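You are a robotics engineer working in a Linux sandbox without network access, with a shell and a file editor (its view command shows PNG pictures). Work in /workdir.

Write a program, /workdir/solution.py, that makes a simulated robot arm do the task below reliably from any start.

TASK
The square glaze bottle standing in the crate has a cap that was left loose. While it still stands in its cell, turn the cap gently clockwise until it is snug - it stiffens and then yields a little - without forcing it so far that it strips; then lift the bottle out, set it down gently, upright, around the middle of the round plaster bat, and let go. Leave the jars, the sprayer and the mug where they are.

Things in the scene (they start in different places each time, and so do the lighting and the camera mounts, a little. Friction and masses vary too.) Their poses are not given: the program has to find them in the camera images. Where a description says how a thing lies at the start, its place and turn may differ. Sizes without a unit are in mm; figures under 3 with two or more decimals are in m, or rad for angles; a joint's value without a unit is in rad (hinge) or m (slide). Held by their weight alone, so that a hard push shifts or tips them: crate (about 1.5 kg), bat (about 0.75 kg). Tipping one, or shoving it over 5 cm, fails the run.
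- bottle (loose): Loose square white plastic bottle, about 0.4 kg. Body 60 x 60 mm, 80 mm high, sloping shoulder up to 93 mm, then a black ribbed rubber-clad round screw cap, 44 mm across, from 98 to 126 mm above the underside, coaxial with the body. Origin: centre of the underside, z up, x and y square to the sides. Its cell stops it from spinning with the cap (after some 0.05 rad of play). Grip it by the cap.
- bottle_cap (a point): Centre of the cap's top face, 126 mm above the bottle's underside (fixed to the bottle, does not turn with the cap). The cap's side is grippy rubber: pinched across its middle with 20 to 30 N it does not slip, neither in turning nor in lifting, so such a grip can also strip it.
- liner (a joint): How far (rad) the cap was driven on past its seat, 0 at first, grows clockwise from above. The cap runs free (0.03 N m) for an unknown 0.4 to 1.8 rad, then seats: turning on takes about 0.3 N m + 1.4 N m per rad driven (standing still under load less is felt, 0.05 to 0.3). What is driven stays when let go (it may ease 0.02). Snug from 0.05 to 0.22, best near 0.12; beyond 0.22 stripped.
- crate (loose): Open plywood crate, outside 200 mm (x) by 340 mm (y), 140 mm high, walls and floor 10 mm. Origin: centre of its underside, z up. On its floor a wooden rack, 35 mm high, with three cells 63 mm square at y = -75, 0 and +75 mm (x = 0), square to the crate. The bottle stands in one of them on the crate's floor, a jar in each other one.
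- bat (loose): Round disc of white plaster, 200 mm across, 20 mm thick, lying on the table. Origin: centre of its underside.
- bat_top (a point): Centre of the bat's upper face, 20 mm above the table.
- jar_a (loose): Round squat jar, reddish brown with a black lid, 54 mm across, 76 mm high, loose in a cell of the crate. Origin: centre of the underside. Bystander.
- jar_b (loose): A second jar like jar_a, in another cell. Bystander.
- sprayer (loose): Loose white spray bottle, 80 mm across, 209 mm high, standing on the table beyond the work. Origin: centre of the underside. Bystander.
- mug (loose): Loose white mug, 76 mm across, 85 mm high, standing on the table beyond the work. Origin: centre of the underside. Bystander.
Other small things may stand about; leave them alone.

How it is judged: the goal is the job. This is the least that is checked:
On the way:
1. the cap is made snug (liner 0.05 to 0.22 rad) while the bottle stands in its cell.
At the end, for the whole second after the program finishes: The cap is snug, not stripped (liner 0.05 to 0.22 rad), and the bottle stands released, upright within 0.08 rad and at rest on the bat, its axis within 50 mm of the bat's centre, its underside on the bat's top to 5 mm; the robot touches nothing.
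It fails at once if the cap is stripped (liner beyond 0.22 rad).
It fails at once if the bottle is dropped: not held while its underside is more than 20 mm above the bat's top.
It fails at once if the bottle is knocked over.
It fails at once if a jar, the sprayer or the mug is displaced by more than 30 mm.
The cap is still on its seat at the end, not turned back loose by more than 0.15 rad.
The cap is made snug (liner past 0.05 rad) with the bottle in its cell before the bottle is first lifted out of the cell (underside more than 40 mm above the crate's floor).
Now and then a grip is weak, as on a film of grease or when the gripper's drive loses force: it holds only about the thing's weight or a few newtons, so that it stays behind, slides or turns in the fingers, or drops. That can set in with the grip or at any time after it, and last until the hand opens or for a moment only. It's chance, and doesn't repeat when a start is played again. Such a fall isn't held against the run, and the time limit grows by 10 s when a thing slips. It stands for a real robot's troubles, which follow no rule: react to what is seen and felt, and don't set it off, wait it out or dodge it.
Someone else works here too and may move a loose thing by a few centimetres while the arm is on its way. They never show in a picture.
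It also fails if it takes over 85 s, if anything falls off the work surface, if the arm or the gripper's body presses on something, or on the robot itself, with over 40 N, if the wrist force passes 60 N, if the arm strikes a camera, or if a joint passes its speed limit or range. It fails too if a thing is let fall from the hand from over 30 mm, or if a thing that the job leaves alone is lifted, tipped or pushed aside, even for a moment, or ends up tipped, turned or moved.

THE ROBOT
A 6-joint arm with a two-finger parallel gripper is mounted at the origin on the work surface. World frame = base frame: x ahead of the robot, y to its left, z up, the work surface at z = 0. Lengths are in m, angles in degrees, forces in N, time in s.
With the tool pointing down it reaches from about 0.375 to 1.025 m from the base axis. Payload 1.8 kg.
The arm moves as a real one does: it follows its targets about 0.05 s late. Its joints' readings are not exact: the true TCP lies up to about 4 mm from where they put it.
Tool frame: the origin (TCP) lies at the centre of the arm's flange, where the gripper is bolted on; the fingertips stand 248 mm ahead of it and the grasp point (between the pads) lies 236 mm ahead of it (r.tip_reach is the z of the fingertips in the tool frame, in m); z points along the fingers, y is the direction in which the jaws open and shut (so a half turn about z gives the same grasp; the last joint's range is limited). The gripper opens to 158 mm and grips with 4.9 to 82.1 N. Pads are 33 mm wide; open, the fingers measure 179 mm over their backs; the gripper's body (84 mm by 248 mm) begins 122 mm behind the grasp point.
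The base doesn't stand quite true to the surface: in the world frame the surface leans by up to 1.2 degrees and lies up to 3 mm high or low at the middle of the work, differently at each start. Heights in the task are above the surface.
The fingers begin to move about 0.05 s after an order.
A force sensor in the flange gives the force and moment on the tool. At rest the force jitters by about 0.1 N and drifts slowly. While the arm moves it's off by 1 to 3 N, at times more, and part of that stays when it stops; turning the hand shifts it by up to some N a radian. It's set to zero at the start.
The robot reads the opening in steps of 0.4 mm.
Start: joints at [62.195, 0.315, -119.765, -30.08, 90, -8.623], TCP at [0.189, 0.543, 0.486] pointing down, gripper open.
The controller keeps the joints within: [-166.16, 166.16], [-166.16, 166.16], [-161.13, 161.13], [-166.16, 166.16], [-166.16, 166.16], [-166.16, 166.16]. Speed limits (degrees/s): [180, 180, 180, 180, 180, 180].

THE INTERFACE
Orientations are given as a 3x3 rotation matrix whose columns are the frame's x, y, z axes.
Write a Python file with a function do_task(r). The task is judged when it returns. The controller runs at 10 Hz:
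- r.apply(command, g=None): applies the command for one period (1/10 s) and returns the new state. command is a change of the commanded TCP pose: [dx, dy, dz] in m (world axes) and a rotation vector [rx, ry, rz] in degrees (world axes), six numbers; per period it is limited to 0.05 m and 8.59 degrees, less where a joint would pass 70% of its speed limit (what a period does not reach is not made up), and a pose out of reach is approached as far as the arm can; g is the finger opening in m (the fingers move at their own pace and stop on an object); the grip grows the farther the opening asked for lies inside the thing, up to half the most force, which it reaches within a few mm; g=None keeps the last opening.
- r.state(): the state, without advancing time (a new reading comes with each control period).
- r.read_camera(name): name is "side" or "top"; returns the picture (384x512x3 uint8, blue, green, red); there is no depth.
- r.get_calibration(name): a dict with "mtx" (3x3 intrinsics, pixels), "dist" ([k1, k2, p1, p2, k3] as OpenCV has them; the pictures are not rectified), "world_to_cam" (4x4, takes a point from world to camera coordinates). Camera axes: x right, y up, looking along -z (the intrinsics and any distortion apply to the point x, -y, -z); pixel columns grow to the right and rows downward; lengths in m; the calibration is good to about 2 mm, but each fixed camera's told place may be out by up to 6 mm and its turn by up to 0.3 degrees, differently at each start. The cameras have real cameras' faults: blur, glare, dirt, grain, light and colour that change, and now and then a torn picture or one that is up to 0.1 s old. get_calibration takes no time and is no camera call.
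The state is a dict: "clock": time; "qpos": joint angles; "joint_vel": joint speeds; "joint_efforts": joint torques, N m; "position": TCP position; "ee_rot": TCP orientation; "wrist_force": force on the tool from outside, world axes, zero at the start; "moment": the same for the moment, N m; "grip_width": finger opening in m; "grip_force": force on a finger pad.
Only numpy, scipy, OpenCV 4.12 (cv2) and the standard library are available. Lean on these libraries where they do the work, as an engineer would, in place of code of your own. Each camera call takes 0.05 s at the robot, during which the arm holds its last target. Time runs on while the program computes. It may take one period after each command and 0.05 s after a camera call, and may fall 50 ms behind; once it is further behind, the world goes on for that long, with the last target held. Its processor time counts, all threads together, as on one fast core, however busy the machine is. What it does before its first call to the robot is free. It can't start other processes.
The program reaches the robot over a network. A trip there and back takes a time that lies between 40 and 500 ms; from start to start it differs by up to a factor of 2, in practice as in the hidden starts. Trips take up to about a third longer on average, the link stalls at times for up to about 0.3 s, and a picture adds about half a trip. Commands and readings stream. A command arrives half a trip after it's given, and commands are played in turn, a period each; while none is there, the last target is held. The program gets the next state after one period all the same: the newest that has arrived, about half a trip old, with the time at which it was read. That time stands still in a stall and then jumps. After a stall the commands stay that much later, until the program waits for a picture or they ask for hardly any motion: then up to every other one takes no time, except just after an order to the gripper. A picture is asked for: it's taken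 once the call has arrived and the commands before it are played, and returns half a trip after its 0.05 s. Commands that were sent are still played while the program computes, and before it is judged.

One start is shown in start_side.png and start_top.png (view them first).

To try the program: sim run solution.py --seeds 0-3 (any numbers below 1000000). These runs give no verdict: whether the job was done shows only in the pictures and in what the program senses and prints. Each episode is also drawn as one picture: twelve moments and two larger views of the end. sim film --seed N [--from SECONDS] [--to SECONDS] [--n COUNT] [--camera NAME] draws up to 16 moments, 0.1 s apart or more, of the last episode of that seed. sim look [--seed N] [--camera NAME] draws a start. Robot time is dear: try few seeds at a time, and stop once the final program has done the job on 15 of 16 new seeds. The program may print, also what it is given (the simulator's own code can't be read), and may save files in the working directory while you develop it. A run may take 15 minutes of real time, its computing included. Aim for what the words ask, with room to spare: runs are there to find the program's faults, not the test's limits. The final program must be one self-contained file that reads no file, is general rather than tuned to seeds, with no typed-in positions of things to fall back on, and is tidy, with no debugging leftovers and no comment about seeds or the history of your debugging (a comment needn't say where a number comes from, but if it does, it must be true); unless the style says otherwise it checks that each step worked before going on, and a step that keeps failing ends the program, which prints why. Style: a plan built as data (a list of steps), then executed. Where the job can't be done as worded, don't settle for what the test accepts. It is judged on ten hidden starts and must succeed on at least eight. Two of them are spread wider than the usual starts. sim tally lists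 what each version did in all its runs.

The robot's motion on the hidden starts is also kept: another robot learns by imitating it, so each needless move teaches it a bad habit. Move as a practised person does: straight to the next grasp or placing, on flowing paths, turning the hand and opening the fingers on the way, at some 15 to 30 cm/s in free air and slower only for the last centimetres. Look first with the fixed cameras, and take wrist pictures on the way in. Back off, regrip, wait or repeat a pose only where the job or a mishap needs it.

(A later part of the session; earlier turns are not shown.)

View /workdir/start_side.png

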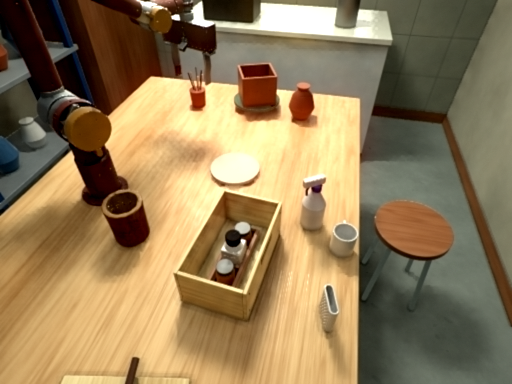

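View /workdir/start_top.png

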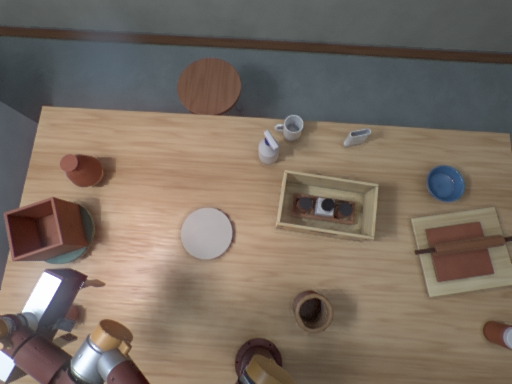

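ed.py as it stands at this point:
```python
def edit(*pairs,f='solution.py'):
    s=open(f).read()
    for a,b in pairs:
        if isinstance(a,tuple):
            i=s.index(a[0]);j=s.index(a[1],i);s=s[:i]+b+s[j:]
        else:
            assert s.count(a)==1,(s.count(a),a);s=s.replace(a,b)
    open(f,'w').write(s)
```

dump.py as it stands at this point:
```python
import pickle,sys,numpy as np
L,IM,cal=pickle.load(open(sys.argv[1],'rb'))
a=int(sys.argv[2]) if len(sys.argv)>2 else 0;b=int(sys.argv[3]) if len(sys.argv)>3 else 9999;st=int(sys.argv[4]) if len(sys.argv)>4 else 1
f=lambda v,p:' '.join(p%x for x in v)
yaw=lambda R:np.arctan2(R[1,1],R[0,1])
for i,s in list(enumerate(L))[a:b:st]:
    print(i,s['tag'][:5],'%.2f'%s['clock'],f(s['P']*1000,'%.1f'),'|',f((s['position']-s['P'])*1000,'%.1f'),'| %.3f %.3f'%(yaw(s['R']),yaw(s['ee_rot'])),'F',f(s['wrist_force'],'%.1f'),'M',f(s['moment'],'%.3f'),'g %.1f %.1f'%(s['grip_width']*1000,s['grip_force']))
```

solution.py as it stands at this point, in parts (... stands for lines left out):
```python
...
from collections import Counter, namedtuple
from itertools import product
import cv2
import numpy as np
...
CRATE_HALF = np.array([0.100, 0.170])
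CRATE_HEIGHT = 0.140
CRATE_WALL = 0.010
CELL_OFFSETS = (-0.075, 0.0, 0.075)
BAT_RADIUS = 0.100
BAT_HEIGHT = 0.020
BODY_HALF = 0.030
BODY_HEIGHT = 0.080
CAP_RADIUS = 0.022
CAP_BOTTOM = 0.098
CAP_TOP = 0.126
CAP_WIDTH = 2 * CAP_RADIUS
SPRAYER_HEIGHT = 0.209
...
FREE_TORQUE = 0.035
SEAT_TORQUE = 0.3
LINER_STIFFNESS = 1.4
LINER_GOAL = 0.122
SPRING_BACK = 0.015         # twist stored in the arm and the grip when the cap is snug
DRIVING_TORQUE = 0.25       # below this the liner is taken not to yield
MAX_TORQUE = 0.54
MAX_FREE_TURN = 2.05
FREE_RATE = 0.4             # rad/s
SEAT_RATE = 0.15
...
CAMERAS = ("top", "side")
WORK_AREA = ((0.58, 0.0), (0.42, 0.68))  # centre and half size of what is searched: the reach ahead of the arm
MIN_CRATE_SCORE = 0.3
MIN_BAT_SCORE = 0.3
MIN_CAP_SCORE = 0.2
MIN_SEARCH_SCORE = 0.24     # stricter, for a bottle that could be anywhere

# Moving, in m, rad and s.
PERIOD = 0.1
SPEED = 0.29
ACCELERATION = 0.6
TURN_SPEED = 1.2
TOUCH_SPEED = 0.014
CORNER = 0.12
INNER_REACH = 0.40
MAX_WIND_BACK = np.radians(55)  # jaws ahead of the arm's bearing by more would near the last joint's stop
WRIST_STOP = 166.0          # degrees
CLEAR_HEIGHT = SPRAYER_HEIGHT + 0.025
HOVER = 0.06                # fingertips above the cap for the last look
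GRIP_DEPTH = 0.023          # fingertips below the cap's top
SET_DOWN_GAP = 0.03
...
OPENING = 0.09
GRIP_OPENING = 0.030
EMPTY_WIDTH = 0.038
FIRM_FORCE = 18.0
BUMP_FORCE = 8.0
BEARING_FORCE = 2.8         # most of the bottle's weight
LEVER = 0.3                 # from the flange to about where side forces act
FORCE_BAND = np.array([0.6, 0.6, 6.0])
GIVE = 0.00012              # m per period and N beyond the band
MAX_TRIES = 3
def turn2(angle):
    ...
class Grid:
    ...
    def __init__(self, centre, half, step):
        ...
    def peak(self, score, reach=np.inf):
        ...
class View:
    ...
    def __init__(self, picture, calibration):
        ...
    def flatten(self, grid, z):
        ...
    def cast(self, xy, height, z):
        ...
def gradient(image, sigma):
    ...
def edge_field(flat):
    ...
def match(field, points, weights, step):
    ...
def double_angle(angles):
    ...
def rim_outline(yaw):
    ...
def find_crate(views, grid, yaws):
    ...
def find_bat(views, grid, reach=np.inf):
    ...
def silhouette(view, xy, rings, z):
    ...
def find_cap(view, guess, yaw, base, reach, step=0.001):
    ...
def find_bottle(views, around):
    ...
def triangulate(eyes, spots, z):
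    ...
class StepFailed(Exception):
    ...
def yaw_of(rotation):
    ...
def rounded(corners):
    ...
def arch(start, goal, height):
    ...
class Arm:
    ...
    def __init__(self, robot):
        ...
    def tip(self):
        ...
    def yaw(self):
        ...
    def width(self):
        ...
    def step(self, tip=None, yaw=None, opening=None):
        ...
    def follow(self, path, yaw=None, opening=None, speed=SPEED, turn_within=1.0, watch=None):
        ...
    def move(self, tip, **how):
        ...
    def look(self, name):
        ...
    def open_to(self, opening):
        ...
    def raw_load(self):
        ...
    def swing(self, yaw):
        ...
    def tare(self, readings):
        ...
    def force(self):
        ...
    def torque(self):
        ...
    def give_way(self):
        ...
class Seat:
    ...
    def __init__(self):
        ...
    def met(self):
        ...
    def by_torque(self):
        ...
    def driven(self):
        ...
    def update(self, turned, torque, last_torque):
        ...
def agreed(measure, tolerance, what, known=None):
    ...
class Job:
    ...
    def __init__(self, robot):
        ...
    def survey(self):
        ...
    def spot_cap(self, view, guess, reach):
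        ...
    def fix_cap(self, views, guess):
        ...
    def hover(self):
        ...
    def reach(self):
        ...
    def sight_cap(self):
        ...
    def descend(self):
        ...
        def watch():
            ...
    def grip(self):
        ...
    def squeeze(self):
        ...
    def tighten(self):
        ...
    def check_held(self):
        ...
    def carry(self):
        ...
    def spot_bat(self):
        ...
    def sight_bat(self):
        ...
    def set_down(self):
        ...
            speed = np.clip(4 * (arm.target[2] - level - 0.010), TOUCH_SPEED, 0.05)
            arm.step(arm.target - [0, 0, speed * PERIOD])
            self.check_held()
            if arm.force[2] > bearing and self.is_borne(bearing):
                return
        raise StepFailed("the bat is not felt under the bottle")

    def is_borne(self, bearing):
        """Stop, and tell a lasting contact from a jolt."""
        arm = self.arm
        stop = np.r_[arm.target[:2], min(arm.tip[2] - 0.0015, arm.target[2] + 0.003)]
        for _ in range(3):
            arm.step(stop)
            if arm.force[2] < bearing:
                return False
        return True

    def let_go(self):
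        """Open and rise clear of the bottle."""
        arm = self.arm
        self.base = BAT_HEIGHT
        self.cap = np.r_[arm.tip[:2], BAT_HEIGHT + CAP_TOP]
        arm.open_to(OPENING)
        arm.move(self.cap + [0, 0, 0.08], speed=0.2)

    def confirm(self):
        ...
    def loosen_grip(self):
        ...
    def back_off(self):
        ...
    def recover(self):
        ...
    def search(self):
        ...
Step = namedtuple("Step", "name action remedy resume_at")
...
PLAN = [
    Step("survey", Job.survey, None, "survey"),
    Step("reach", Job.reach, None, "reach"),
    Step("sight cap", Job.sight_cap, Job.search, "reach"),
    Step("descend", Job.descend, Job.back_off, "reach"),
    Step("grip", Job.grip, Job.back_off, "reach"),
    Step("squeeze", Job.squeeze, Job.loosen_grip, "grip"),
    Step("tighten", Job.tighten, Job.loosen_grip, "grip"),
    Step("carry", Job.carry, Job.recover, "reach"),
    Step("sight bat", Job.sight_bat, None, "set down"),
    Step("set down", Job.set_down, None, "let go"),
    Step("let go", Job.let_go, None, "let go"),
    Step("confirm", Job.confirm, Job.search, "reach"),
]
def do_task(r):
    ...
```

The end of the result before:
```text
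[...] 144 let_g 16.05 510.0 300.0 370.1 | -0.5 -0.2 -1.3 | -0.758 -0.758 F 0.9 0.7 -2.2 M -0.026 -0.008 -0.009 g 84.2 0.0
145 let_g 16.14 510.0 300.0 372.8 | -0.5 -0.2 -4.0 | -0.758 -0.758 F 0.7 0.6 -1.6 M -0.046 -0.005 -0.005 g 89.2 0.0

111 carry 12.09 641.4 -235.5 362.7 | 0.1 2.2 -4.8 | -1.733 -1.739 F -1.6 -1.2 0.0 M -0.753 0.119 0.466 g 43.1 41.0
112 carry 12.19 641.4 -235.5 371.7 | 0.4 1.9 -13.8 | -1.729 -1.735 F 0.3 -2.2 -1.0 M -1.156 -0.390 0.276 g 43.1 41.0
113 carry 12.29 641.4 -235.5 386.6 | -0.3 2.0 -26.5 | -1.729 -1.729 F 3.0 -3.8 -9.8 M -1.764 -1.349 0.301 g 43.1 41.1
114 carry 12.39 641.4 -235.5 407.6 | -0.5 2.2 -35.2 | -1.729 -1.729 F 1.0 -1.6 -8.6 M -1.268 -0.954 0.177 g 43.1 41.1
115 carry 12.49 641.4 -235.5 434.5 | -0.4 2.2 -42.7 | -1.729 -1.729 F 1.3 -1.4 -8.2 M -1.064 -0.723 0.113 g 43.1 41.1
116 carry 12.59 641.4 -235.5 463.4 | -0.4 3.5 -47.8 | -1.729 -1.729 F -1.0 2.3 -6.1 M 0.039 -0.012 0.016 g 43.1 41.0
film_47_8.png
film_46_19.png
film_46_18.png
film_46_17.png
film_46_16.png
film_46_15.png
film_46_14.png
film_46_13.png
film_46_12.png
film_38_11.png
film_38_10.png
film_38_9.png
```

```bash
cd /workdir; python3 - <<'E'
from ed import edit
edit(("TOUCH_SPEED = 0.014","TOUCH_SPEED = 0.011"),
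(("    def is_borne","\n    def let_go"),'''    def is_borne(self, bearing):
        """Stop, taking back the overrun, and tell a lasting contact from a jolt by the next reading."""
        arm = self.arm
        stop, felt_at = arm.target + [0, 0, 0.0015], arm.state["clock"]
        for _ in range(8):
            arm.step(stop)
            if arm.state["clock"] > felt_at + PERIOD / 2:
                return arm.force[2] > bearing
        return False
'''))
E
cat > inject.py <<'E'

class _F:
    def __init__(s,r,mode): s.r=r;s.tip_reach=r.tip_reach;s.mode=mode;s.weak=False;s.done=False;s.n=0;s.z0=None
    def __getattr__(s,a): return getattr(s.r,a)
    def apply(s,c,g=None):
        f=sys._getframe();names=[]
        while f: names.append(f.f_code.co_name);f=f.f_back
        st=s.r.state()
        if not s.done:
            if s.mode=='turn' and 'tighten' in names: s.weak=s.done=True
            if s.mode=='seat' and 'tighten' in names and st['moment'][2]>.33: s.weak=s.done=True
            if s.mode=='lift' and 'carry' in names: s.weak=s.done=True;s.z0=st['position'][2]
            if s.mode=='drop' and 'carry' in names:
                s.n+=1
                if s.n>20 and st['position'][2]<.47: s.weak=s.done=True;s.z0=-1
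        if s.weak and g is not None and g>.05: s.weak=False
        st=dict(s.r.apply(c,.048 if s.weak else g))
        if s.weak:
            gone=s.z0 is not None and st['position'][2]>s.z0+.023
            st['grip_width'],st['grip_force']=(.03,0.) if gone else (.0431,41.)
        return st
_do2=do_task
def do_task(r): _do2(_F(r,MODE))
E
rm -f logs/*; i=24; for m in turn seat lift drop; do (cat solution.py harness.py inject.py; echo "MODE='$m'") > inj_$m.py; echo == $m; sim run inj_$m.py --seeds $i ; i=$((i+1)); done
```

```text
== turn
seed 24: ran (27.78 s, 0.11 s of it while the program computed)
  peaks (forces smoothed over 0.04 s; joint_speed as a share of its limit): {'wrist_N': 13.66, 'joint_speed': 0.29}; upsets: ['bat was moved 35 mm at 2.5 s']
  printed:
    tighten: the cap slips in the fingers
    cap snug: about 0.116 rad past its seat, at 0.44 N m
    the bottle stands 8 mm from the middle of the bat
    /workdir/logs/r_614_312.pkl capmove [0. 0. 0.] batmove [-30. -18.] gripshift [10. -7.  0.]
    seat [0.129 0.102] turnshift [ 3.5 -7.   0. ] n 100 maxM 1.20 nimg 8 setdown 18
seed 24 drawn, picture: /workdir/pics/film_48_24.png
1 run
== seat
seed 25: ran (24.54 s, 0.12 s of it while the program computed)
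  peaks (forces smoothed over 0.04 s; joint_speed as a share of its limit): {'wrist_N': 10.01, 'joint_speed': 0.3}
  printed:
    tighten: the cap slips in the fingers
    cap snug: about 0.117 rad past its seat, at 0.46 N m
    the bottle stands 5 mm from the middle of the bat
    /workdir/logs/r_502_71.pkl capmove [0. 0. 0.] batmove [0. 0.] gripshift [ 7.2 -1.4  0. ]
    seat [0.121 0.113] turnshift [ 4.  -2.4  0. ] n 98 maxM 0.89 nimg 7 setdown 17
seed 25 drawn, picture: /workdir/pics/film_49_25.png
1 run
== lift
seed 26: ran (23.43 s, 0.12 s of it while the program computed)
  peaks (forces smoothed over 0.04 s; joint_speed as a share of its limit): {'wrist_N': 9.53, 'joint_speed': 0.27}
  printed:
    cap snug: about 0.115 rad past its seat, at 0.42 N m
    carry: the bottle slipped out of the fingers
    the bottle stands 6 mm from the middle of the bat
    /workdir/logs/r_561_271.pkl capmove [0. 0. 0.] batmove [0. 0.] gripshift [5.5 0.9 0. ]
    seat [0.141 0.089] turnshift [-7.   2.1  1. ] n 45 maxM 1.21 nimg 8 setdown 18
seed 26 drawn, picture: /workdir/pics/film_50_26.png
1 run
== drop
seed 27: ran (20.47 s, 0.38 s of it while the program computed)
  peaks (forces smoothed over 0.04 s; joint_speed as a share of its limit): {'wrist_N': 8.3, 'joint_speed': 0.26}; upsets: ['bat was moved 32 mm at 2.4 s']
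  printed:
    cap snug: about 0.120 rad past its seat, at 0.45 N m
    carry: the bottle slipped out of the fingers
    the bottle stands 10 mm from the middle of the bat
    /workdir/logs/r_634_327.pkl capmove [0. 0. 0.] batmove [0. 0.] gripshift [2.4 0.4 0. ]
    seat [0.131 0.109] turnshift [-2.5  6.6  0. ] n 55 maxM 1.27 nimg 10 setdown 0
seed 27 drawn, picture: /workdir/pics/film_51_27.png
1 run
```

View /workdir/pics/film_51_27.png

View /workdir/pics/film_50_26.png

```bash
cd /workdir; python3 dump.py logs/r_502_71.pkl | grep -E "grip|tight|loos|sque"; python3 dump.py logs/r_561_271.pkl | grep -E "tight|carry|reco|reach" | sed -n 60,100p
```

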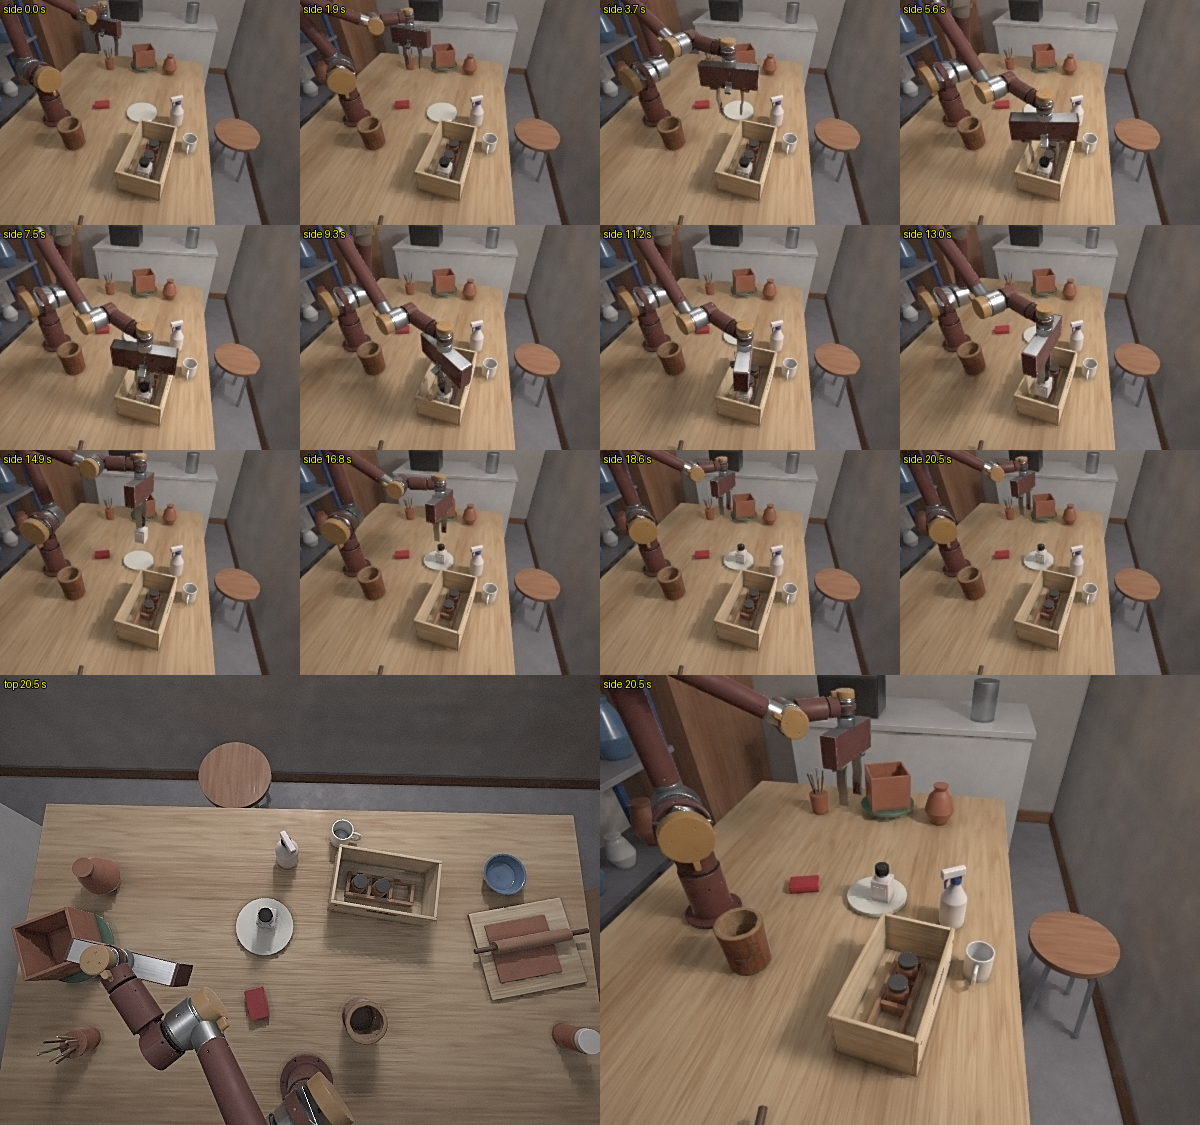

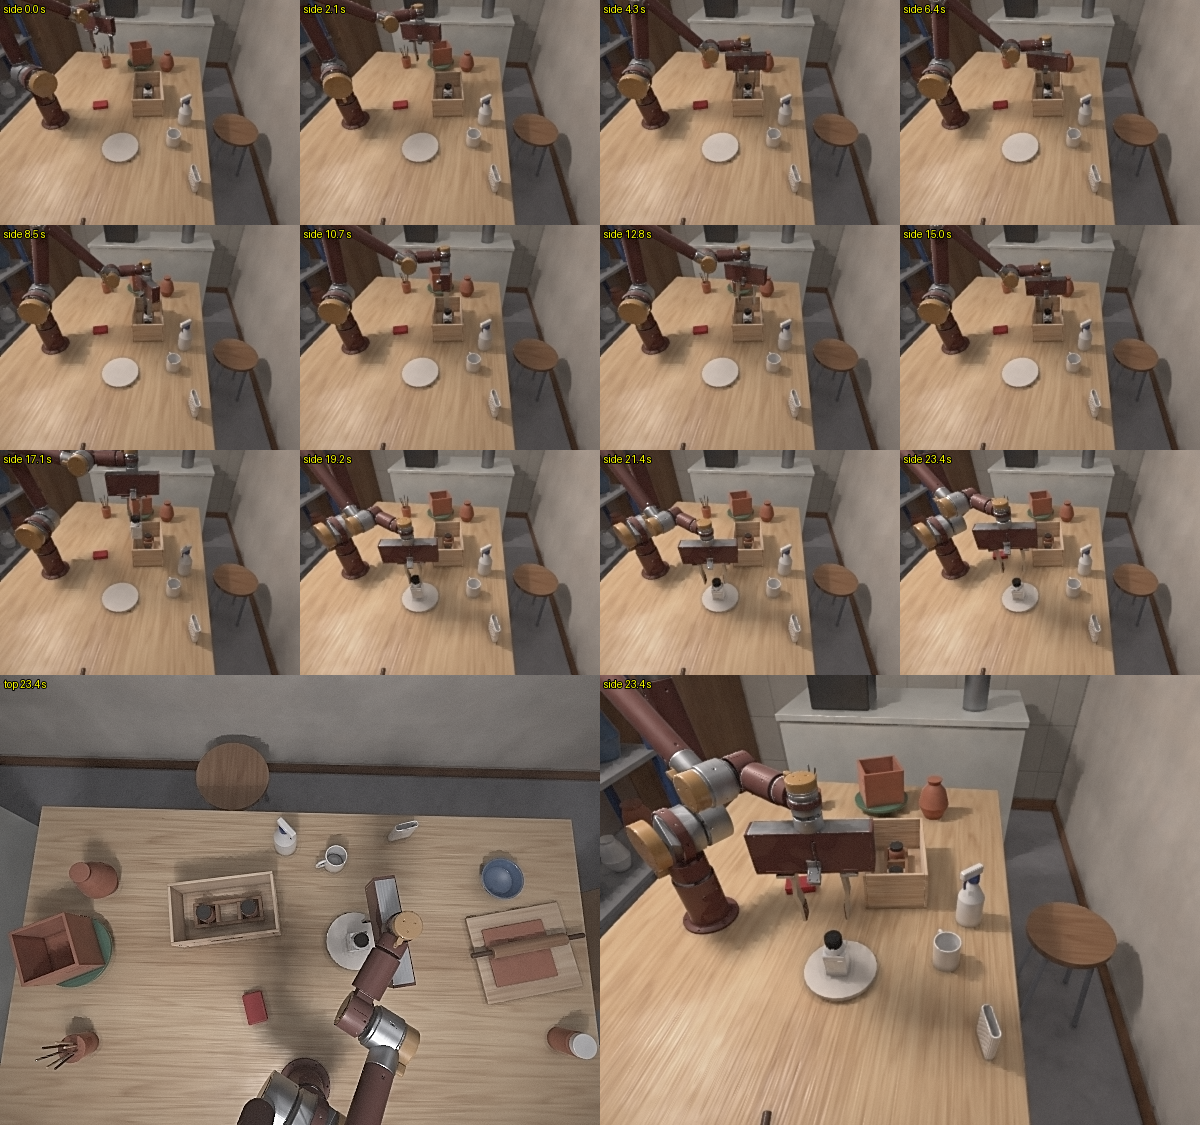

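```text
35 grip 4.69 502.6 71.7 362.2 | 1.1 -0.6 -0.8 | 0.297 0.296 F -1.1 -0.1 -0.9 M -0.087 0.020 0.003 g 89.9 0.0
36 grip 4.78 502.6 71.7 362.2 | 1.3 -0.4 -0.9 | 0.297 0.297 F -0.3 1.5 0.6 M -0.007 -0.048 0.023 g 88.0 0.0
37 grip 4.89 502.6 71.7 362.2 | 1.3 -0.4 -0.8 | 0.297 0.297 F -0.3 0.3 0.5 M -0.034 -0.040 0.008 g 70.5 0.0
38 grip 4.98 502.6 71.7 362.2 | 1.4 -0.4 -0.7 | 0.297 0.297 F -0.3 0.4 0.5 M -0.014 -0.037 -0.001 g 65.2 0.0
39 grip 5.09 502.6 71.7 362.2 | 1.3 -0.4 -0.9 | 0.297 0.297 F -0.6 -0.1 0.1 M -0.022 -0.008 0.013 g 60.6 0.0
40 grip 5.19 502.6 71.7 362.2 | 1.4 -0.5 -0.6 | 0.297 0.297 F -0.5 0.3 0.9 M -0.034 -0.055 0.012 g 56.4 0.0
41 grip 5.28 502.6 71.7 362.2 | 1.3 -0.5 -0.9 | 0.297 0.297 F -0.6 0.1 0.2 M -0.053 -0.004 -0.002 g 53.0 0.0
42 grip 5.39 502.6 71.7 362.2 | 1.5 -0.3 -0.4 | 0.297 0.297 F 0.8 1.0 1.3 M 0.196 -0.420 0.017 g 48.4 0.8
43 grip 5.49 505.8 72.7 362.2 | -1.5 -1.3 -0.1 | 0.297 0.297 F 1.4 1.0 1.4 M 0.149 -0.508 0.018 g 44.6 0.9
44 grip 5.59 505.9 72.7 362.2 | -1.6 -1.3 -0.0 | 0.297 0.297 F 2.0 0.5 1.1 M 0.134 -0.673 0.023 g 43.1 41.1
45 grip 5.69 505.9 72.7 362.2 | -0.9 -1.4 -0.2 | 0.297 0.297 F 1.5 0.3 1.7 M 0.129 -0.292 0.005 g 43.1 41.0
46 tight 5.79 505.9 72.7 362.2 | -0.8 -1.3 -0.2 | 0.277 0.297 F 0.2 0.5 0.9 M 0.089 -0.115 0.001 g 43.1 41.0
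47 tight 5.88 505.9 72.7 362.2 | -0.3 -1.4 -0.3 | 0.237 0.289 F -0.8 0.8 0.8 M -0.022 0.100 0.046 g 43.1 41.0
48 tight 5.98 505.9 72.7 362.2 | 0.2 -1.4 -0.4 | 0.197 0.262 F -0.9 0.6 0.6 M 0.010 0.296 0.031 g 43.1 41.0
49 tight 6.08 505.9 72.7 362.2 | 0.4 -1.4 -0.4 | 0.157 0.225 F -1.7 0.9 0.4 M 0.030 0.286 0.025 g 43.1 41.0
50 tight 6.19 505.8 72.7 362.2 | 0.5 -1.4 -0.4 | 0.117 0.179 F -1.0 1.0 1.6 M 0.056 0.176 0.033 g 43.1 41.0
51 tight 6.28 505.8 72.7 362.2 | 0.5 -1.4 -0.3 | 0.077 0.145 F -0.6 0.2 1.0 M 0.073 0.130 0.030 g 43.1 41.0
52 tight 6.38 505.8 72.7 362.2 | 0.5 -1.4 -0.3 | 0.037 0.102 F -0.5 0.0 -0.1 M 0.101 0.045 0.023 g 43.1 41.0
53 tight 6.49 505.8 72.7 362.2 | 0.5 -1.4 -0.3 | -0.003 0.059 F -0.5 -0.1 0.4 M 0.103 -0.024 0.035 g 43.1 41.0
54 tight 6.58 505.8 72.7 362.2 | 0.5 -1.4 -0.3 | -0.043 0.022 F 0.3 -0.4 -0.4 M 0.125 -0.082 0.023 g 43.1 41.0
55 tight 6.68 505.8 72.7 362.2 | 0.6 -1.4 -0.2 | -0.083 -0.018 F -0.7 -0.1 -0.2 M 0.101 -0.185 0.030 g 43.1 41.0
56 tight 6.79 505.8 72.7 362.2 | 0.6 -1.4 -0.2 | -0.123 -0.061 F -0.1 1.0 0.3 M 0.094 -0.262 0.050 g 43.1 41.0
57 tight 6.89 505.8 72.7 362.2 | 0.6 -1.4 -0.2 | -0.163 -0.101 F 0.1 0.8 0.1 M 0.105 -0.320 0.038 g 43.1 41.0
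58 tight 6.98 505.9 72.7 362.2 | 0.5 -1.4 -0.2 | -0.203 -0.138 F 0.8 0.6 -0.2 M 0.082 -0.378 0.044 g 43.1 41.0
59 tight 7.08 506.0 72.7 362.2 | 0.5 -1.4 -0.1 | -0.243 -0.178 F 0.3 0.6 -0.5 M 0.071 -0.434 0.041 g 43.1 41.0
60 tight 7.18 506.1 72.7 362.2 | 0.4 -1.4 -0.1 | -0.283 -0.218 F 0.7 1.0 -0.5 M 0.070 -0.532 0.039 g 43.1 41.0
61 tight 7.22 506.2 72.7 362.2 | 0.2 -1.4 -0.1 | -0.323 -0.235 F 2.2 0.1 0.3 M 0.072 -0.559 0.039 g 43.1 41.0
62 tight 7.22 506.4 72.7 362.2 | 0.1 -1.4 -0.1 | -0.357 -0.235 F 2.2 0.1 0.3 M 0.072 -0.559 0.039 g 43.1 41.0
63 tight 7.47 506.5 72.7 362.2 | 0.3 -1.4 -0.2 | -0.357 -0.285 F -0.2 0.9 -0.8 M 0.066 -0.365 0.045 g 43.1 41.0
64 tight 7.58 506.6 72.7 362.2 | 0.5 -1.4 -0.2 | -0.397 -0.316 F -0.0 0.8 -1.2 M 0.070 -0.244 0.035 g 43.1 41.0
65 tight 7.67 506.6 72.7 362.2 | 0.6 -1.4 -0.2 | -0.437 -0.348 F 0.2 1.1 -1.4 M 0.040 -0.218 0.033 g 43.1 41.0
66 tight 7.78 506.6 72.7 362.2 | 0.9 -1.5 -0.3 | -0.470 -0.389 F -0.3 0.2 -0.9 M 0.056 -0.151 0.022 g 43.1 41.0
67 tight 7.88 506.6 72.7 362.2 | 0.9 -1.5 -0.2 | -0.510 -0.429 F -0.4 -0.5 -0.3 M 0.048 -0.261 0.025 g 43.1 41.0
68 tight 7.99 506.6 72.7 362.2 | 0.9 -1.5 -0.2 | -0.550 -0.466 F 0.4 0.9 -1.1 M -0.002 -0.277 0.048 g 43.1 41.0
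69 tight 8.09 506.7 72.7 362.2 | 0.9 -1.5 -0.2 | -0.588 -0.505 F 0.9 0.8 -0.9 M -0.035 -0.349 0.050 g 43.1 41.0
70 tight 8.18 506.8 72.7 362.2 | 0.8 -1.5 -0.2 | -0.627 -0.542 F -0.1 0.4 -1.2 M -0.036 -0.415 0.044 g 43.1 41.0
71 tight 8.28 506.9 72.7 362.2 | 0.8 -1.5 -0.2 | -0.664 -0.581 F 1.1 0.5 -1.6 M -0.044 -0.446 0.043 g 43.1 41.0
72 tight 8.28 507.0 72.7 362.2 | 0.6 -1.5 -0.2 | -0.703 -0.581 F 1.1 0.5 -1.6 M -0.044 -0.446 0.043 g 43.1 41.0
73 tight 8.28 507.1 72.7 362.2 | 0.5 -1.5 -0.2 | -0.703 -0.581 F 1.1 0.5 -1.6 M -0.044 -0.446 0.043 g 43.1 41.0
74 tight 8.58 507.2 72.7 362.2 | 0.6 -1.6 -0.2 | -0.703 -0.666 F -0.1 0.4 -1.9 M -0.100 -0.483 0.026 g 43.1 41.0
75 tight 8.68 507.3 72.7 362.2 | 0.6 -1.6 -0.2 | -0.743 -0.687 F 0.3 0.6 -1.7 M -0.092 -0.378 0.037 g 43.1 41.0
76 tight 8.78 507.4 72.7 362.2 | 0.9 -1.6 -0.2 | -0.783 -0.705 F 0.1 0.2 -1.1 M -0.089 -0.388 0.033 g 43.1 41.0
77 tight 8.89 507.5 72.7 362.2 | 0.9 -1.6 -0.3 | -0.823 -0.733 F 0.8 -0.4 -1.6 M -0.100 -0.370 0.036 g 43.1 41.0
78 tight 8.99 507.5 72.7 362.2 | 1.0 -1.6 -0.3 | -0.855 -0.773 F 0.9 0.1 -1.8 M -0.150 -0.377 0.040 g 43.1 41.0
79 tight 9.07 507.6 72.7 362.2 | 0.9 -1.6 -0.3 | -0.895 -0.806 F 0.8 -0.2 -1.5 M -0.158 -0.399 0.033 g 43.1 41.0
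80 tight 9.18 507.7 72.7 362.2 | 0.9 -1.7 -0.2 | -0.928 -0.844 F 0.3 -0.0 -1.8 M -0.189 -0.408 0.033 g 43.1 41.0
81 tight 9.27 507.8 72.7 362.2 | 0.9 -1.7 -0.2 | -0.966 -0.875 F 0.5 -0.3 -1.9 M -0.207 -0.427 0.036 g 43.1 41.0
82 tight 9.38 507.9 72.7 362.2 | 0.9 -1.6 -0.2 | -0.997 -0.917 F 0.5 -0.3 -1.4 M -0.223 -0.426 0.030 g 43.1 41.0
83 tight 9.49 508.0 72.6 362.2 | 0.9 -1.6 -0.2 | -1.037 -0.956 F 0.8 0.4 -2.2 M -0.241 -0.608 0.099 g 43.1 41.0
84 tight 9.59 508.2 72.6 362.2 | 1.0 -1.5 -0.1 | -1.077 -0.987 F 1.5 0.1 -3.3 M -0.121 -0.874 0.321 g 43.1 41.0
85 tight 9.68 508.5 72.6 362.2 | 0.8 -1.5 -0.1 | -1.092 -1.020 F 1.3 0.6 -2.9 M -0.178 -0.831 0.374 g 43.1 41.0
86 tight 9.78 508.7 72.6 362.2 | 0.7 -1.5 -0.1 | -1.095 -1.060 F 1.8 -0.0 -3.3 M -0.207 -0.753 0.428 g 43.1 41.0
87 tight 9.89 508.9 72.5 362.2 | 0.6 -1.4 -0.2 | -1.095 -1.086 F 0.6 -0.7 -2.6 M -0.265 -0.579 0.434 g 43.1 41.0
88 tight 9.98 509.1 72.5 362.2 | 0.6 -1.0 0.0 | -1.106 -1.096 F -0.5 0.2 0.7 M -0.211 -0.167 0.018 g 43.1 41.0
89 tight 10.08 509.1 72.5 362.2 | 0.7 -0.6 -0.1 | -1.116 -1.096 F -1.2 1.0 0.3 M -0.061 -0.024 -0.012 g 43.1 41.0
90 tight 10.18 509.1 72.5 362.2 | 0.9 -0.4 -0.3 | -1.117 -1.103 F -1.3 0.7 0.4 M -0.093 -0.044 -0.009 g 43.1 41.0
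91 tight 10.29 509.1 72.5 362.2 | 1.0 -0.4 -0.2 | -1.123 -1.114 F -0.9 0.7 0.4 M -0.096 -0.034 -0.009 g 43.1 41.0
92 tight 10.39 509.1 72.5 362.2 | 1.0 -0.4 -0.3 | -1.134 -1.117 F -1.2 0.5 0.1 M -0.082 -0.029 -0.010 g 43.1 41.0
93 tight 10.48 509.1 72.5 362.2 | 1.0 -0.4 -0.3 | -1.137 -1.121 F -1.2 0.9 0.2 M -0.083 -0.027 -0.010 g 43.1 41.0
94 tight 10.59 509.1 72.5 362.2 | 1.0 -0.4 -0.3 | -1.141 -1.131 F -1.1 0.7 -0.2 M -0.081 -0.026 -0.012 g 43.1 41.0
95 tight 10.69 509.1 72.5 362.2 | 1.0 -0.4 -0.3 | -1.151 -1.136 F -1.4 0.9 0.1 M -0.091 -0.035 -0.007 g 43.1 41.0
96 tight 10.79 509.1 72.5 362.2 | 1.0 -0.4 -0.3 | -1.156 -1.140 F -0.7 0.7 -0.2 M -0.083 -0.028 -0.009 g 43.1 41.0
97 tight 10.88 509.1 72.5 362.2 | 1.0 -0.4 -0.3 | -1.160 -1.147 F -1.3 0.9 0.8 M -0.094 -0.030 -0.005 g 43.1 41.0
98 tight 10.99 509.1 72.5 362.2 | 1.0 -0.4 -0.3 | -1.167 -1.155 F -1.3 1.0 0.2 M -0.090 -0.038 -0.015 g 43.1 41.0
99 tight 11.08 509.1 72.5 362.2 | 1.0 -0.4 -0.3 | -1.175 -1.159 F -1.2 0.7 0.0 M -0.088 -0.047 -0.011 g 43.1 41.0
100 tight 11.19 509.1 72.5 362.2 | 1.0 -0.4 -0.3 | -1.179 -1.165 F -1.1 0.9 0.6 M -0.106 -0.042 -0.007 g 43.1 41.0
101 tight 11.28 509.1 72.5 362.2 | 1.0 -0.4 -0.3 | -1.185 -1.172 F -1.2 1.2 0.4 M -0.120 -0.035 0.001 g 43.1 41.0
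102 tight 11.37 509.1 72.5 362.2 | 1.0 -0.4 -0.3 | -1.192 -1.177 F -0.9 1.0 0.6 M -0.090 -0.040 -0.012 g 43.1 41.0
103 tight 11.49 509.1 72.5 362.2 | 1.0 -0.4 -0.3 | -1.197 -1.183 F -0.8 0.6 1.0 M -0.090 -0.030 -0.008 g 43.1 41.0
104 tight 11.59 509.1 72.5 362.2 | 1.0 -0.4 -0.3 | -1.204 -1.190 F -0.1 0.5 0.8 M -0.089 -0.025 -0.005 g 43.1 41.0
105 tight 11.68 509.1 72.5 362.2 | 1.0 -0.4 -0.3 | -1.210 -1.195 F -0.1 0.6 0.8 M -0.088 -0.012 -0.001 g 43.1 41.0
106 tight 11.79 509.1 72.5 362.2 | 1.0 -0.4 -0.3 | -1.215 -1.202 F -0.3 0.4 1.2 M -0.094 -0.028 0.011 g 43.1 41.0
107 tight 11.87 509.1 72.5 362.2 | 1.0 -0.4 -0.3 | -1.222 -1.207 F -0.4 1.2 0.7 M -0.109 -0.038 -0.001 g 43.1 41.0
108 tight 11.98 509.1 72.5 362.2 | 1.0 -0.4 -0.3 | -1.227 -1.213 F -0.7 0.0 0.2 M -0.085 -0.054 -0.003 g 43.1 41.0
109 tight 12.09 509.1 72.5 362.2 | 1.0 -0.4 -0.3 | -1.234 -1.220 F -0.6 0.2 -0.6 M -0.089 -0.053 -0.007 g 43.1 41.0
110 tight 12.18 509.1 72.5 362.2 | 1.0 -0.4 -0.3 | -1.240 -1.225 F -0.3 0.8 -0.3 M -0.105 -0.064 -0.002 g 43.1 41.0
111 tight 12.28 509.1 72.5 362.2 | 1.0 -0.4 -0.3 | -1.245 -1.231 F -0.8 0.5 -0.4 M -0.094 -0.075 -0.008 g 43.1 41.0
112 tight 12.39 509.1 72.5 362.2 | 1.0 -0.4 -0.3 | -1.251 -1.238 F -0.6 0.3 0.0 M -0.101 -0.085 -0.004 g 43.1 41.0
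113 tight 12.49 509.1 72.5 362.2 | 1.0 -0.4 -0.2 | -1.258 -1.244 F -0.3 -0.1 0.3 M -0.102 -0.083 -0.008 g 43.1 41.0
114 tight 12.59 509.1 72.5 362.2 | 1.0 -0.4 -0.2 | -1.264 -1.250 F -0.5 -0.1 0.2 M -0.120 -0.092 -0.009 g 43.1 41.0
115 tight 12.68 509.1 72.5 362.2 | 1.0 -0.4 -0.2 | -1.270 -1.255 F -0.1 0.2 0.0 M -0.160 -0.142 0.006 g 43.1 41.0
116 tight 12.78 509.1 72.5 362.2 | 1.0 -0.4 -0.2 | -1.275 -1.261 F -0.1 0.4 0.6 M -0.179 -0.158 0.009 g 43.1 41.0
117 tight 12.89 509.1 72.4 362.2 | 1.0 -0.4 -0.2 | -1.282 -1.268 F 0.2 0.2 0.9 M -0.175 -0.175 0.009 g 43.1 41.0
118 tight 12.99 509.1 72.4 362.2 | 1.0 -0.4 -0.2 | -1.288 -1.274 F 0.0 0.2 0.2 M -0.174 -0.172 0.003 g 43.1 41.0
119 tight 13.07 509.1 72.4 362.2 | 1.0 -0.4 -0.2 | -1.294 -1.278 F -0.2 0.3 0.2 M -0.169 -0.176 0.004 g 43.1 41.0
120 tight 13.18 509.1 72.4 362.2 | 1.0 -0.3 -0.2 | -1.298 -1.286 F -0.3 -0.1 -0.1 M -0.172 -0.189 0.006 g 43.1 41.0
121 tight 13.27 509.1 72.4 362.2 | 1.0 -0.3 -0.2 | -1.306 -1.291 F 0.2 0.2 0.2 M -0.185 -0.189 0.000 g 43.1 41.0
122 tight 13.39 509.1 72.3 362.2 | 1.1 -0.3 -0.2 | -1.311 -1.297 F -0.0 0.2 -0.1 M -0.186 -0.200 0.006 g 43.1 41.0
123 tight 13.49 509.1 72.3 362.2 | 1.1 -0.3 -0.1 | -1.317 -1.304 F 0.4 0.3 0.2 M -0.228 -0.239 0.015 g 43.1 41.0
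124 tight 13.59 509.1 72.3 362.2 | 1.0 -0.3 -0.1 | -1.324 -1.309 F -0.2 0.1 0.2 M -0.228 -0.229 0.010 g 43.1 41.0
125 tight 13.68 509.1 72.2 362.2 | 1.0 -0.2 -0.1 | -1.330 -1.315 F 0.2 0.3 0.7 M -0.248 -0.272 0.007 g 43.1 41.0
126 tight 13.77 509.2 72.2 362.2 | 1.0 -0.2 -0.1 | -1.335 -1.320 F 0.2 0.3 0.4 M -0.259 -0.263 0.016 g 43.1 41.0
127 tight 13.88 509.2 72.1 362.2 | 1.0 -0.1 -0.1 | -1.340 -1.327 F -0.3 0.8 0.1 M -0.271 -0.275 0.006 g 43.1 41.0
128 tight 13.99 509.2 72.1 362.2 | 0.9 -0.1 -0.1 | -1.347 -1.333 F -0.9 0.6 0.7 M -0.276 -0.276 0.003 g 43.1 41.0
129 tight 14.08 509.3 72.0 362.2 | 0.9 0.0 -0.1 | -1.353 -1.338 F -0.8 0.6 0.2 M -0.278 -0.291 0.006 g 43.1 41.0
130 tight 14.18 509.3 71.9 362.2 | 0.9 0.1 -0.1 | -1.358 -1.344 F -0.2 0.9 -0.4 M -0.260 -0.286 0.016 g 43.1 41.0
131 tight 14.28 509.4 71.9 362.2 | 0.8 0.1 -0.1 | -1.364 -1.350 F -0.1 0.6 0.0 M -0.277 -0.288 0.011 g 43.1 41.0
132 tight 14.38 509.4 71.8 362.2 | 0.8 0.2 -0.1 | -1.370 -1.355 F 0.0 0.5 0.6 M -0.295 -0.270 0.010 g 43.1 41.0
133 tight 14.49 509.4 71.8 362.2 | 0.9 0.2 -0.3 | -1.375 -1.361 F -0.5 -0.3 1.2 M -0.343 -0.315 0.007 g 43.1 41.0
134 tight 14.59 509.5 71.7 362.2 | 0.8 0.3 -0.3 | -1.381 -1.367 F -0.0 0.1 1.2 M -0.348 -0.331 0.006 g 43.1 41.0
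135 tight 14.68 509.5 71.6 362.2 | 0.8 0.4 -0.3 | -1.387 -1.372 F -0.1 -0.3 1.2 M -0.337 -0.342 0.016 g 43.1 41.0
136 tight 14.78 509.6 71.5 362.2 | 0.7 0.5 -0.4 | -1.392 -1.378 F 0.4 0.2 0.6 M -0.353 -0.344 0.018 g 43.1 41.0
137 tight 14.89 509.7 71.4 362.2 | 0.6 0.6 -0.4 | -1.398 -1.384 F 0.7 0.4 0.8 M -0.364 -0.336 0.026 g 43.1 41.0
138 tight 14.97 509.7 71.3 362.2 | 0.6 0.7 -0.3 | -1.404 -1.388 F 0.5 0.3 1.0 M -0.365 -0.355 0.025 g 43.1 41.0
139 loose 15.09 509.7 71.3 362.2 | 0.6 0.7 -0.3 | -1.404 -1.395 F 0.5 0.4 0.8 M -0.364 -0.350 0.017 g 48.0 0.5
140 loose 15.19 509.7 71.3 362.2 | 0.5 0.3 -0.5 | -1.404 -1.401 F -0.1 0.2 1.0 M -0.271 -0.166 0.006 g 48.0 0.2
141 loose 15.29 509.7 71.3 362.2 | 0.5 0.2 -0.7 | -1.404 -1.404 F -0.8 1.1 0.8 M -0.103 -0.025 -0.006 g 56.4 0.0
142 loose 15.38 509.7 71.3 362.2 | 0.5 -0.0 -0.7 | -1.404 -1.404 F -0.7 1.1 0.3 M -0.115 -0.032 -0.015 g 71.2 0.0
143 grip 15.47 509.7 71.3 362.2 | 0.8 -0.2 -0.4 | -1.404 -1.404 F -0.3 0.8 0.8 M -0.111 -0.018 0.002 g 73.5 0.0
144 grip 15.58 509.7 71.3 362.2 | 1.0 -0.3 -0.5 | -1.404 -1.405 F -0.7 0.9 0.7 M -0.112 -0.020 -0.013 g 73.9 0.0
145 grip 15.68 509.7 71.3 362.2 | 1.0 -0.3 -0.6 | -1.404 -1.405 F -0.4 1.0 0.5 M -0.110 -0.026 -0.008 g 71.6 0.0
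146 grip 15.78 509.7 71.3 362.2 | 1.0 -0.4 -0.6 | -1.404 -1.405 F -0.7 0.8 0.8 M -0.102 -0.028 -0.004 g 67.8 0.0
147 grip 15.88 509.7 71.3 362.2 | 1.0 -0.4 -0.6 | -1.404 -1.405 F -0.6 1.3 0.6 M -0.105 -0.026 -0.014 g 63.6 0.0
148 grip 15.99 509.7 71.3 362.2 | 1.0 -0.4 -0.6 | -1.404 -1.405 F -0.7 1.2 -0.2 M -0.119 -0.031 0.000 g 59.4 0.0
149 grip 16.09 509.7 71.3 362.2 | 1.0 -0.4 -0.6 | -1.404 -1.405 F -0.3 1.5 -0.2 M -0.104 -0.029 -0.008 g 55.2 0.0
150 grip 16.18 509.7 71.3 362.2 | 1.0 -0.4 -0.6 | -1.404 -1.405 F -0.5 1.1 -0.1 M -0.104 -0.020 -0.012 g 52.2 0.0
151 grip 16.28 509.7 71.3 362.2 | 1.0 -0.5 -0.6 | -1.404 -1.405 F -0.7 1.2 -0.4 M -0.105 -0.022 -0.016 g 47.6 0.0
152 grip 16.38 509.7 71.3 362.2 | 1.1 -0.8 -0.5 | -1.404 -1.405 F -0.4 -0.1 -0.9 M -0.429 -0.156 0.016 g 43.8 6.9
153 grip 16.49 509.9 70.3 362.2 | 0.9 0.3 -0.5 | -1.404 -1.405 F -0.5 0.1 -0.3 M -0.457 -0.196 0.011 g 43.1 41.0
154 grip 16.58 509.9 70.3 362.2 | 0.9 0.3 -0.5 | -1.404 -1.405 F -0.4 -0.0 -0.8 M -0.434 -0.187 0.020 g 43.1 41.0
155 tight 16.69 509.9 70.3 362.2 | 0.9 -0.2 -0.6 | -1.424 -1.406 F -0.4 0.6 0.2 M -0.224 -0.180 0.005 g 43.1 41.0
156 tight 16.78 509.9 70.3 362.2 | 1.0 -0.4 -0.6 | -1.426 -1.406 F -0.9 0.8 -0.1 M -0.085 -0.111 0.018 g 43.1 41.0
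157 tight 16.89 509.9 70.3 362.2 | 1.0 -0.4 -0.6 | -1.427 -1.415 F -0.1 0.8 -0.0 M -0.120 -0.125 0.283 g 43.1 41.0
158 tight 16.98 509.9 70.3 362.2 | 1.0 -0.4 -0.6 | -1.435 -1.422 F -0.2 0.7 -0.7 M -0.139 -0.176 0.444 g 43.1 41.0
159 tight 17.08 509.9 70.3 362.2 | 1.0 -0.4 -0.6 | -1.435 -1.424 F 0.1 0.7 -0.8 M -0.147 -0.178 0.449 g 43.1 41.0
81 tight 9.22 562.6 274.3 360.6 | 3.8 -2.0 -1.6 | -1.329 -1.264 F -1.4 2.1 4.7 M 0.464 0.448 0.047 g 43.1 41.0
82 tight 9.32 562.5 274.5 360.6 | 3.9 -2.0 -1.6 | -1.369 -1.303 F -2.8 0.8 4.9 M 0.454 0.670 0.339 g 43.1 41.0
83 tight 9.43 562.3 274.6 360.6 | 3.9 -2.0 -1.7 | -1.384 -1.342 F -4.0 1.2 6.6 M 0.399 1.051 0.359 g 43.1 41.0
84 tight 9.51 562.0 274.6 360.6 | 4.2 -2.0 -1.7 | -1.399 -1.370 F -4.2 2.1 6.2 M 0.422 1.120 0.346 g 43.1 41.0
85 tight 9.62 561.6 274.7 360.6 | 4.6 -2.1 -1.7 | -1.414 -1.389 F -3.9 1.5 6.7 M 0.436 1.186 0.412 g 43.1 41.0
86 tight 9.72 561.2 274.8 360.7 | 4.8 -2.2 -1.7 | -1.417 -1.404 F -3.4 2.6 5.6 M 0.591 0.914 0.429 g 43.1 41.0
87 tight 9.82 560.9 275.0 360.7 | 4.8 -2.5 -1.8 | -1.418 -1.414 F -2.6 2.8 4.4 M 0.709 0.612 0.417 g 43.1 41.0
88 tight 9.93 560.8 275.2 360.7 | 4.5 -2.9 -1.7 | -1.423 -1.419 F 1.1 3.9 0.9 M 1.006 -0.358 0.417 g 43.1 41.0
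89 carry 10.00 560.8 275.2 363.7 | 3.8 -2.8 -4.5 | -1.412 -1.421 F 4.1 4.1 -0.8 M 1.039 -1.156 0.440 g 43.1 41.0
90 carry 10.12 560.8 275.2 372.5 | 2.3 -2.5 -13.0 | -1.408 -1.426 F 1.1 0.6 -0.7 M 0.255 -0.137 0.093 g 43.1 41.0
91 carry 10.22 560.8 275.2 387.2 | 0.8 -3.0 -25.7 | -1.408 -1.418 F 1.9 -0.0 -2.9 M 0.134 -0.201 0.010 g 43.1 41.0
92 carry 10.32 560.8 275.2 407.8 | -1.5 -2.8 -37.4 | -1.408 -1.413 F 0.4 0.5 -3.2 M 0.115 -0.007 -0.005 g 43.1 41.0
93 carry 10.43 560.8 275.2 434.3 | -1.5 -2.6 -46.5 | -1.408 -1.413 F 1.0 -0.3 -1.4 M 0.031 -0.094 -0.009 g 30.0 0.0
94 recov 10.52 560.8 275.2 434.3 | -1.5 -2.5 -25.9 | -1.408 -1.412 F 0.5 0.3 -0.7 M 0.053 -0.063 0.004 g 48.0 0.0
95 recov 10.62 560.8 275.2 434.3 | -1.0 -1.7 2.9 | -1.408 -1.412 F -1.1 -0.7 7.1 M -0.113 0.040 -0.028 g 50.3 0.0
96 recov 10.72 560.8 275.2 434.3 | -0.6 -2.1 0.5 | -1.408 -1.412 F -1.1 -1.0 -2.7 M -0.106 -0.004 -0.008 g 71.2 0.0
97 recov 10.82 560.8 275.2 436.2 | -0.7 -1.2 -0.4 | -1.408 -1.410 F 0.3 1.6 1.7 M 0.164 -0.116 -0.018 g 88.0 0.0
98 recov 10.93 560.8 275.2 440.8 | -1.1 -1.8 -7.6 | -1.408 -1.410 F -1.2 -0.3 -2.5 M -0.028 0.026 -0.008 g 89.9 0.0
99 recov 11.03 560.8 275.2 442.8 | -0.7 -1.4 -7.8 | -1.408 -1.409 F -0.0 0.4 0.7 M -0.032 -0.038 0.003 g 89.9 0.0
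100 reach 11.11 560.8 275.1 442.8 | 0.2 -1.2 -5.6 | -1.367 -1.410 F 0.4 -0.9 -0.5 M -0.081 -0.021 0.009 g 89.9 0.0
101 reach 11.22 560.8 274.9 442.8 | 0.2 -0.6 -3.1 | -1.284 -1.393 F -0.1 0.1 -0.5 M -0.020 -0.026 -0.007 g 89.9 0.0
102 reach 11.32 560.8 274.8 442.8 | 0.1 -0.4 -3.1 | -1.200 -1.337 F -0.3 -0.6 -1.7 M -0.002 -0.027 -0.005 g 89.9 0.0
103 reach 11.43 560.9 274.6 442.8 | 0.1 -0.2 -3.0 | -1.117 -1.255 F -0.5 -0.7 -0.5 M -0.013 -0.014 0.006 g 89.9 0.0
104 reach 11.53 560.9 274.4 442.8 | 0.1 -0.1 -3.1 | -1.034 -1.172 F 0.5 -0.4 -0.4 M -0.004 -0.023 0.008 g 89.9 0.0
105 reach 11.62 560.9 274.3 442.8 | 0.1 0.1 -3.0 | -0.951 -1.088 F -0.4 0.0 0.1 M 0.001 -0.020 -0.019 g 89.9 0.0
106 reach 11.72 561.0 274.1 442.8 | 0.0 0.3 -3.1 | -0.868 -1.005 F 0.1 0.5 -0.6 M 0.005 -0.013 -0.004 g 89.9 0.0
107 reach 11.82 561.0 273.9 442.8 | 0.0 0.5 -3.0 | -0.785 -0.921 F 0.5 0.9 0.1 M 0.012 -0.029 0.011 g 89.9 0.0
108 reach 11.86 561.0 273.7 442.8 | 0.0 0.7 -2.9 | -0.702 -0.894 F 0.2 -0.2 -0.3 M 0.029 -0.032 0.024 g 89.9 0.0
109 reach 11.86 561.0 273.6 442.8 | -0.0 0.8 -2.9 | -0.619 -0.894 F 0.2 -0.2 -0.3 M 0.029 -0.032 0.024 g 89.9 0.0
110 reach 12.12 561.1 273.4 442.8 | -0.2 1.0 -2.5 | -0.536 -0.782 F -0.4 0.4 -0.9 M 0.014 -0.001 -0.083 g 89.9 0.0
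111 reach 12.22 561.1 273.2 442.8 | -0.3 1.1 -1.8 | -0.452 -0.719 F -0.3 0.4 -0.8 M 0.016 -0.018 0.012 g 89.9 0.0
112 reach 12.32 561.1 273.1 442.8 | -0.4 1.3 -1.8 | -0.369 -0.630 F -0.3 0.2 -1.3 M 0.030 -0.002 0.009 g 89.9 0.0
113 reach 12.43 561.2 272.9 442.8 | -0.5 1.5 -1.6 | -0.286 -0.546 F 0.5 0.2 -0.6 M 0.009 -0.002 0.016 g 89.9 0.0
114 reach 12.53 561.2 272.7 442.8 | -0.5 1.6 -1.6 | -0.203 -0.463 F 1.0 -0.1 -0.7 M 0.005 -0.010 0.012 g 89.9 0.0
115 reach 12.62 561.2 272.5 442.8 | -0.6 1.8 -1.5 | -0.120 -0.386 F 0.1 0.2 -0.1 M 0.010 -0.007 0.016 g 89.9 0.0
116 reach 12.72 561.2 272.4 442.8 | -0.6 1.9 -1.5 | -0.037 -0.296 F -0.2 0.3 0.3 M 0.013 0.000 -0.006 g 89.9 0.0
117 reach 12.82 561.3 272.2 442.8 | -0.6 2.1 -1.4 | 0.046 -0.213 F -0.3 -0.0 -0.8 M 0.014 0.009 0.009 g 89.9 0.0
118 reach 12.92 561.3 272.0 442.8 | -0.7 2.3 -1.4 | 0.129 -0.136 F -0.1 -0.0 -1.0 M 0.004 0.007 -0.021 g 89.9 0.0
119 reach 13.03 561.3 271.9 442.8 | -0.7 2.4 -1.3 | 0.171 -0.046 F -0.2 -0.1 -0.5 M 0.013 0.023 -0.005 g 89.9 0.0
141 carry 15.57 566.8 272.8 362.7 | 0.2 -3.4 -3.7 | 0.171 0.171 F -0.7 0.7 0.1 M -0.065 0.106 0.010 g 43.1 41.0
142 carry 15.69 566.8 272.8 371.5 | 0.7 -3.2 -12.5 | 0.171 0.171 F 0.3 1.3 -0.2 M 0.008 -0.198 0.006 g 43.1 41.0
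```

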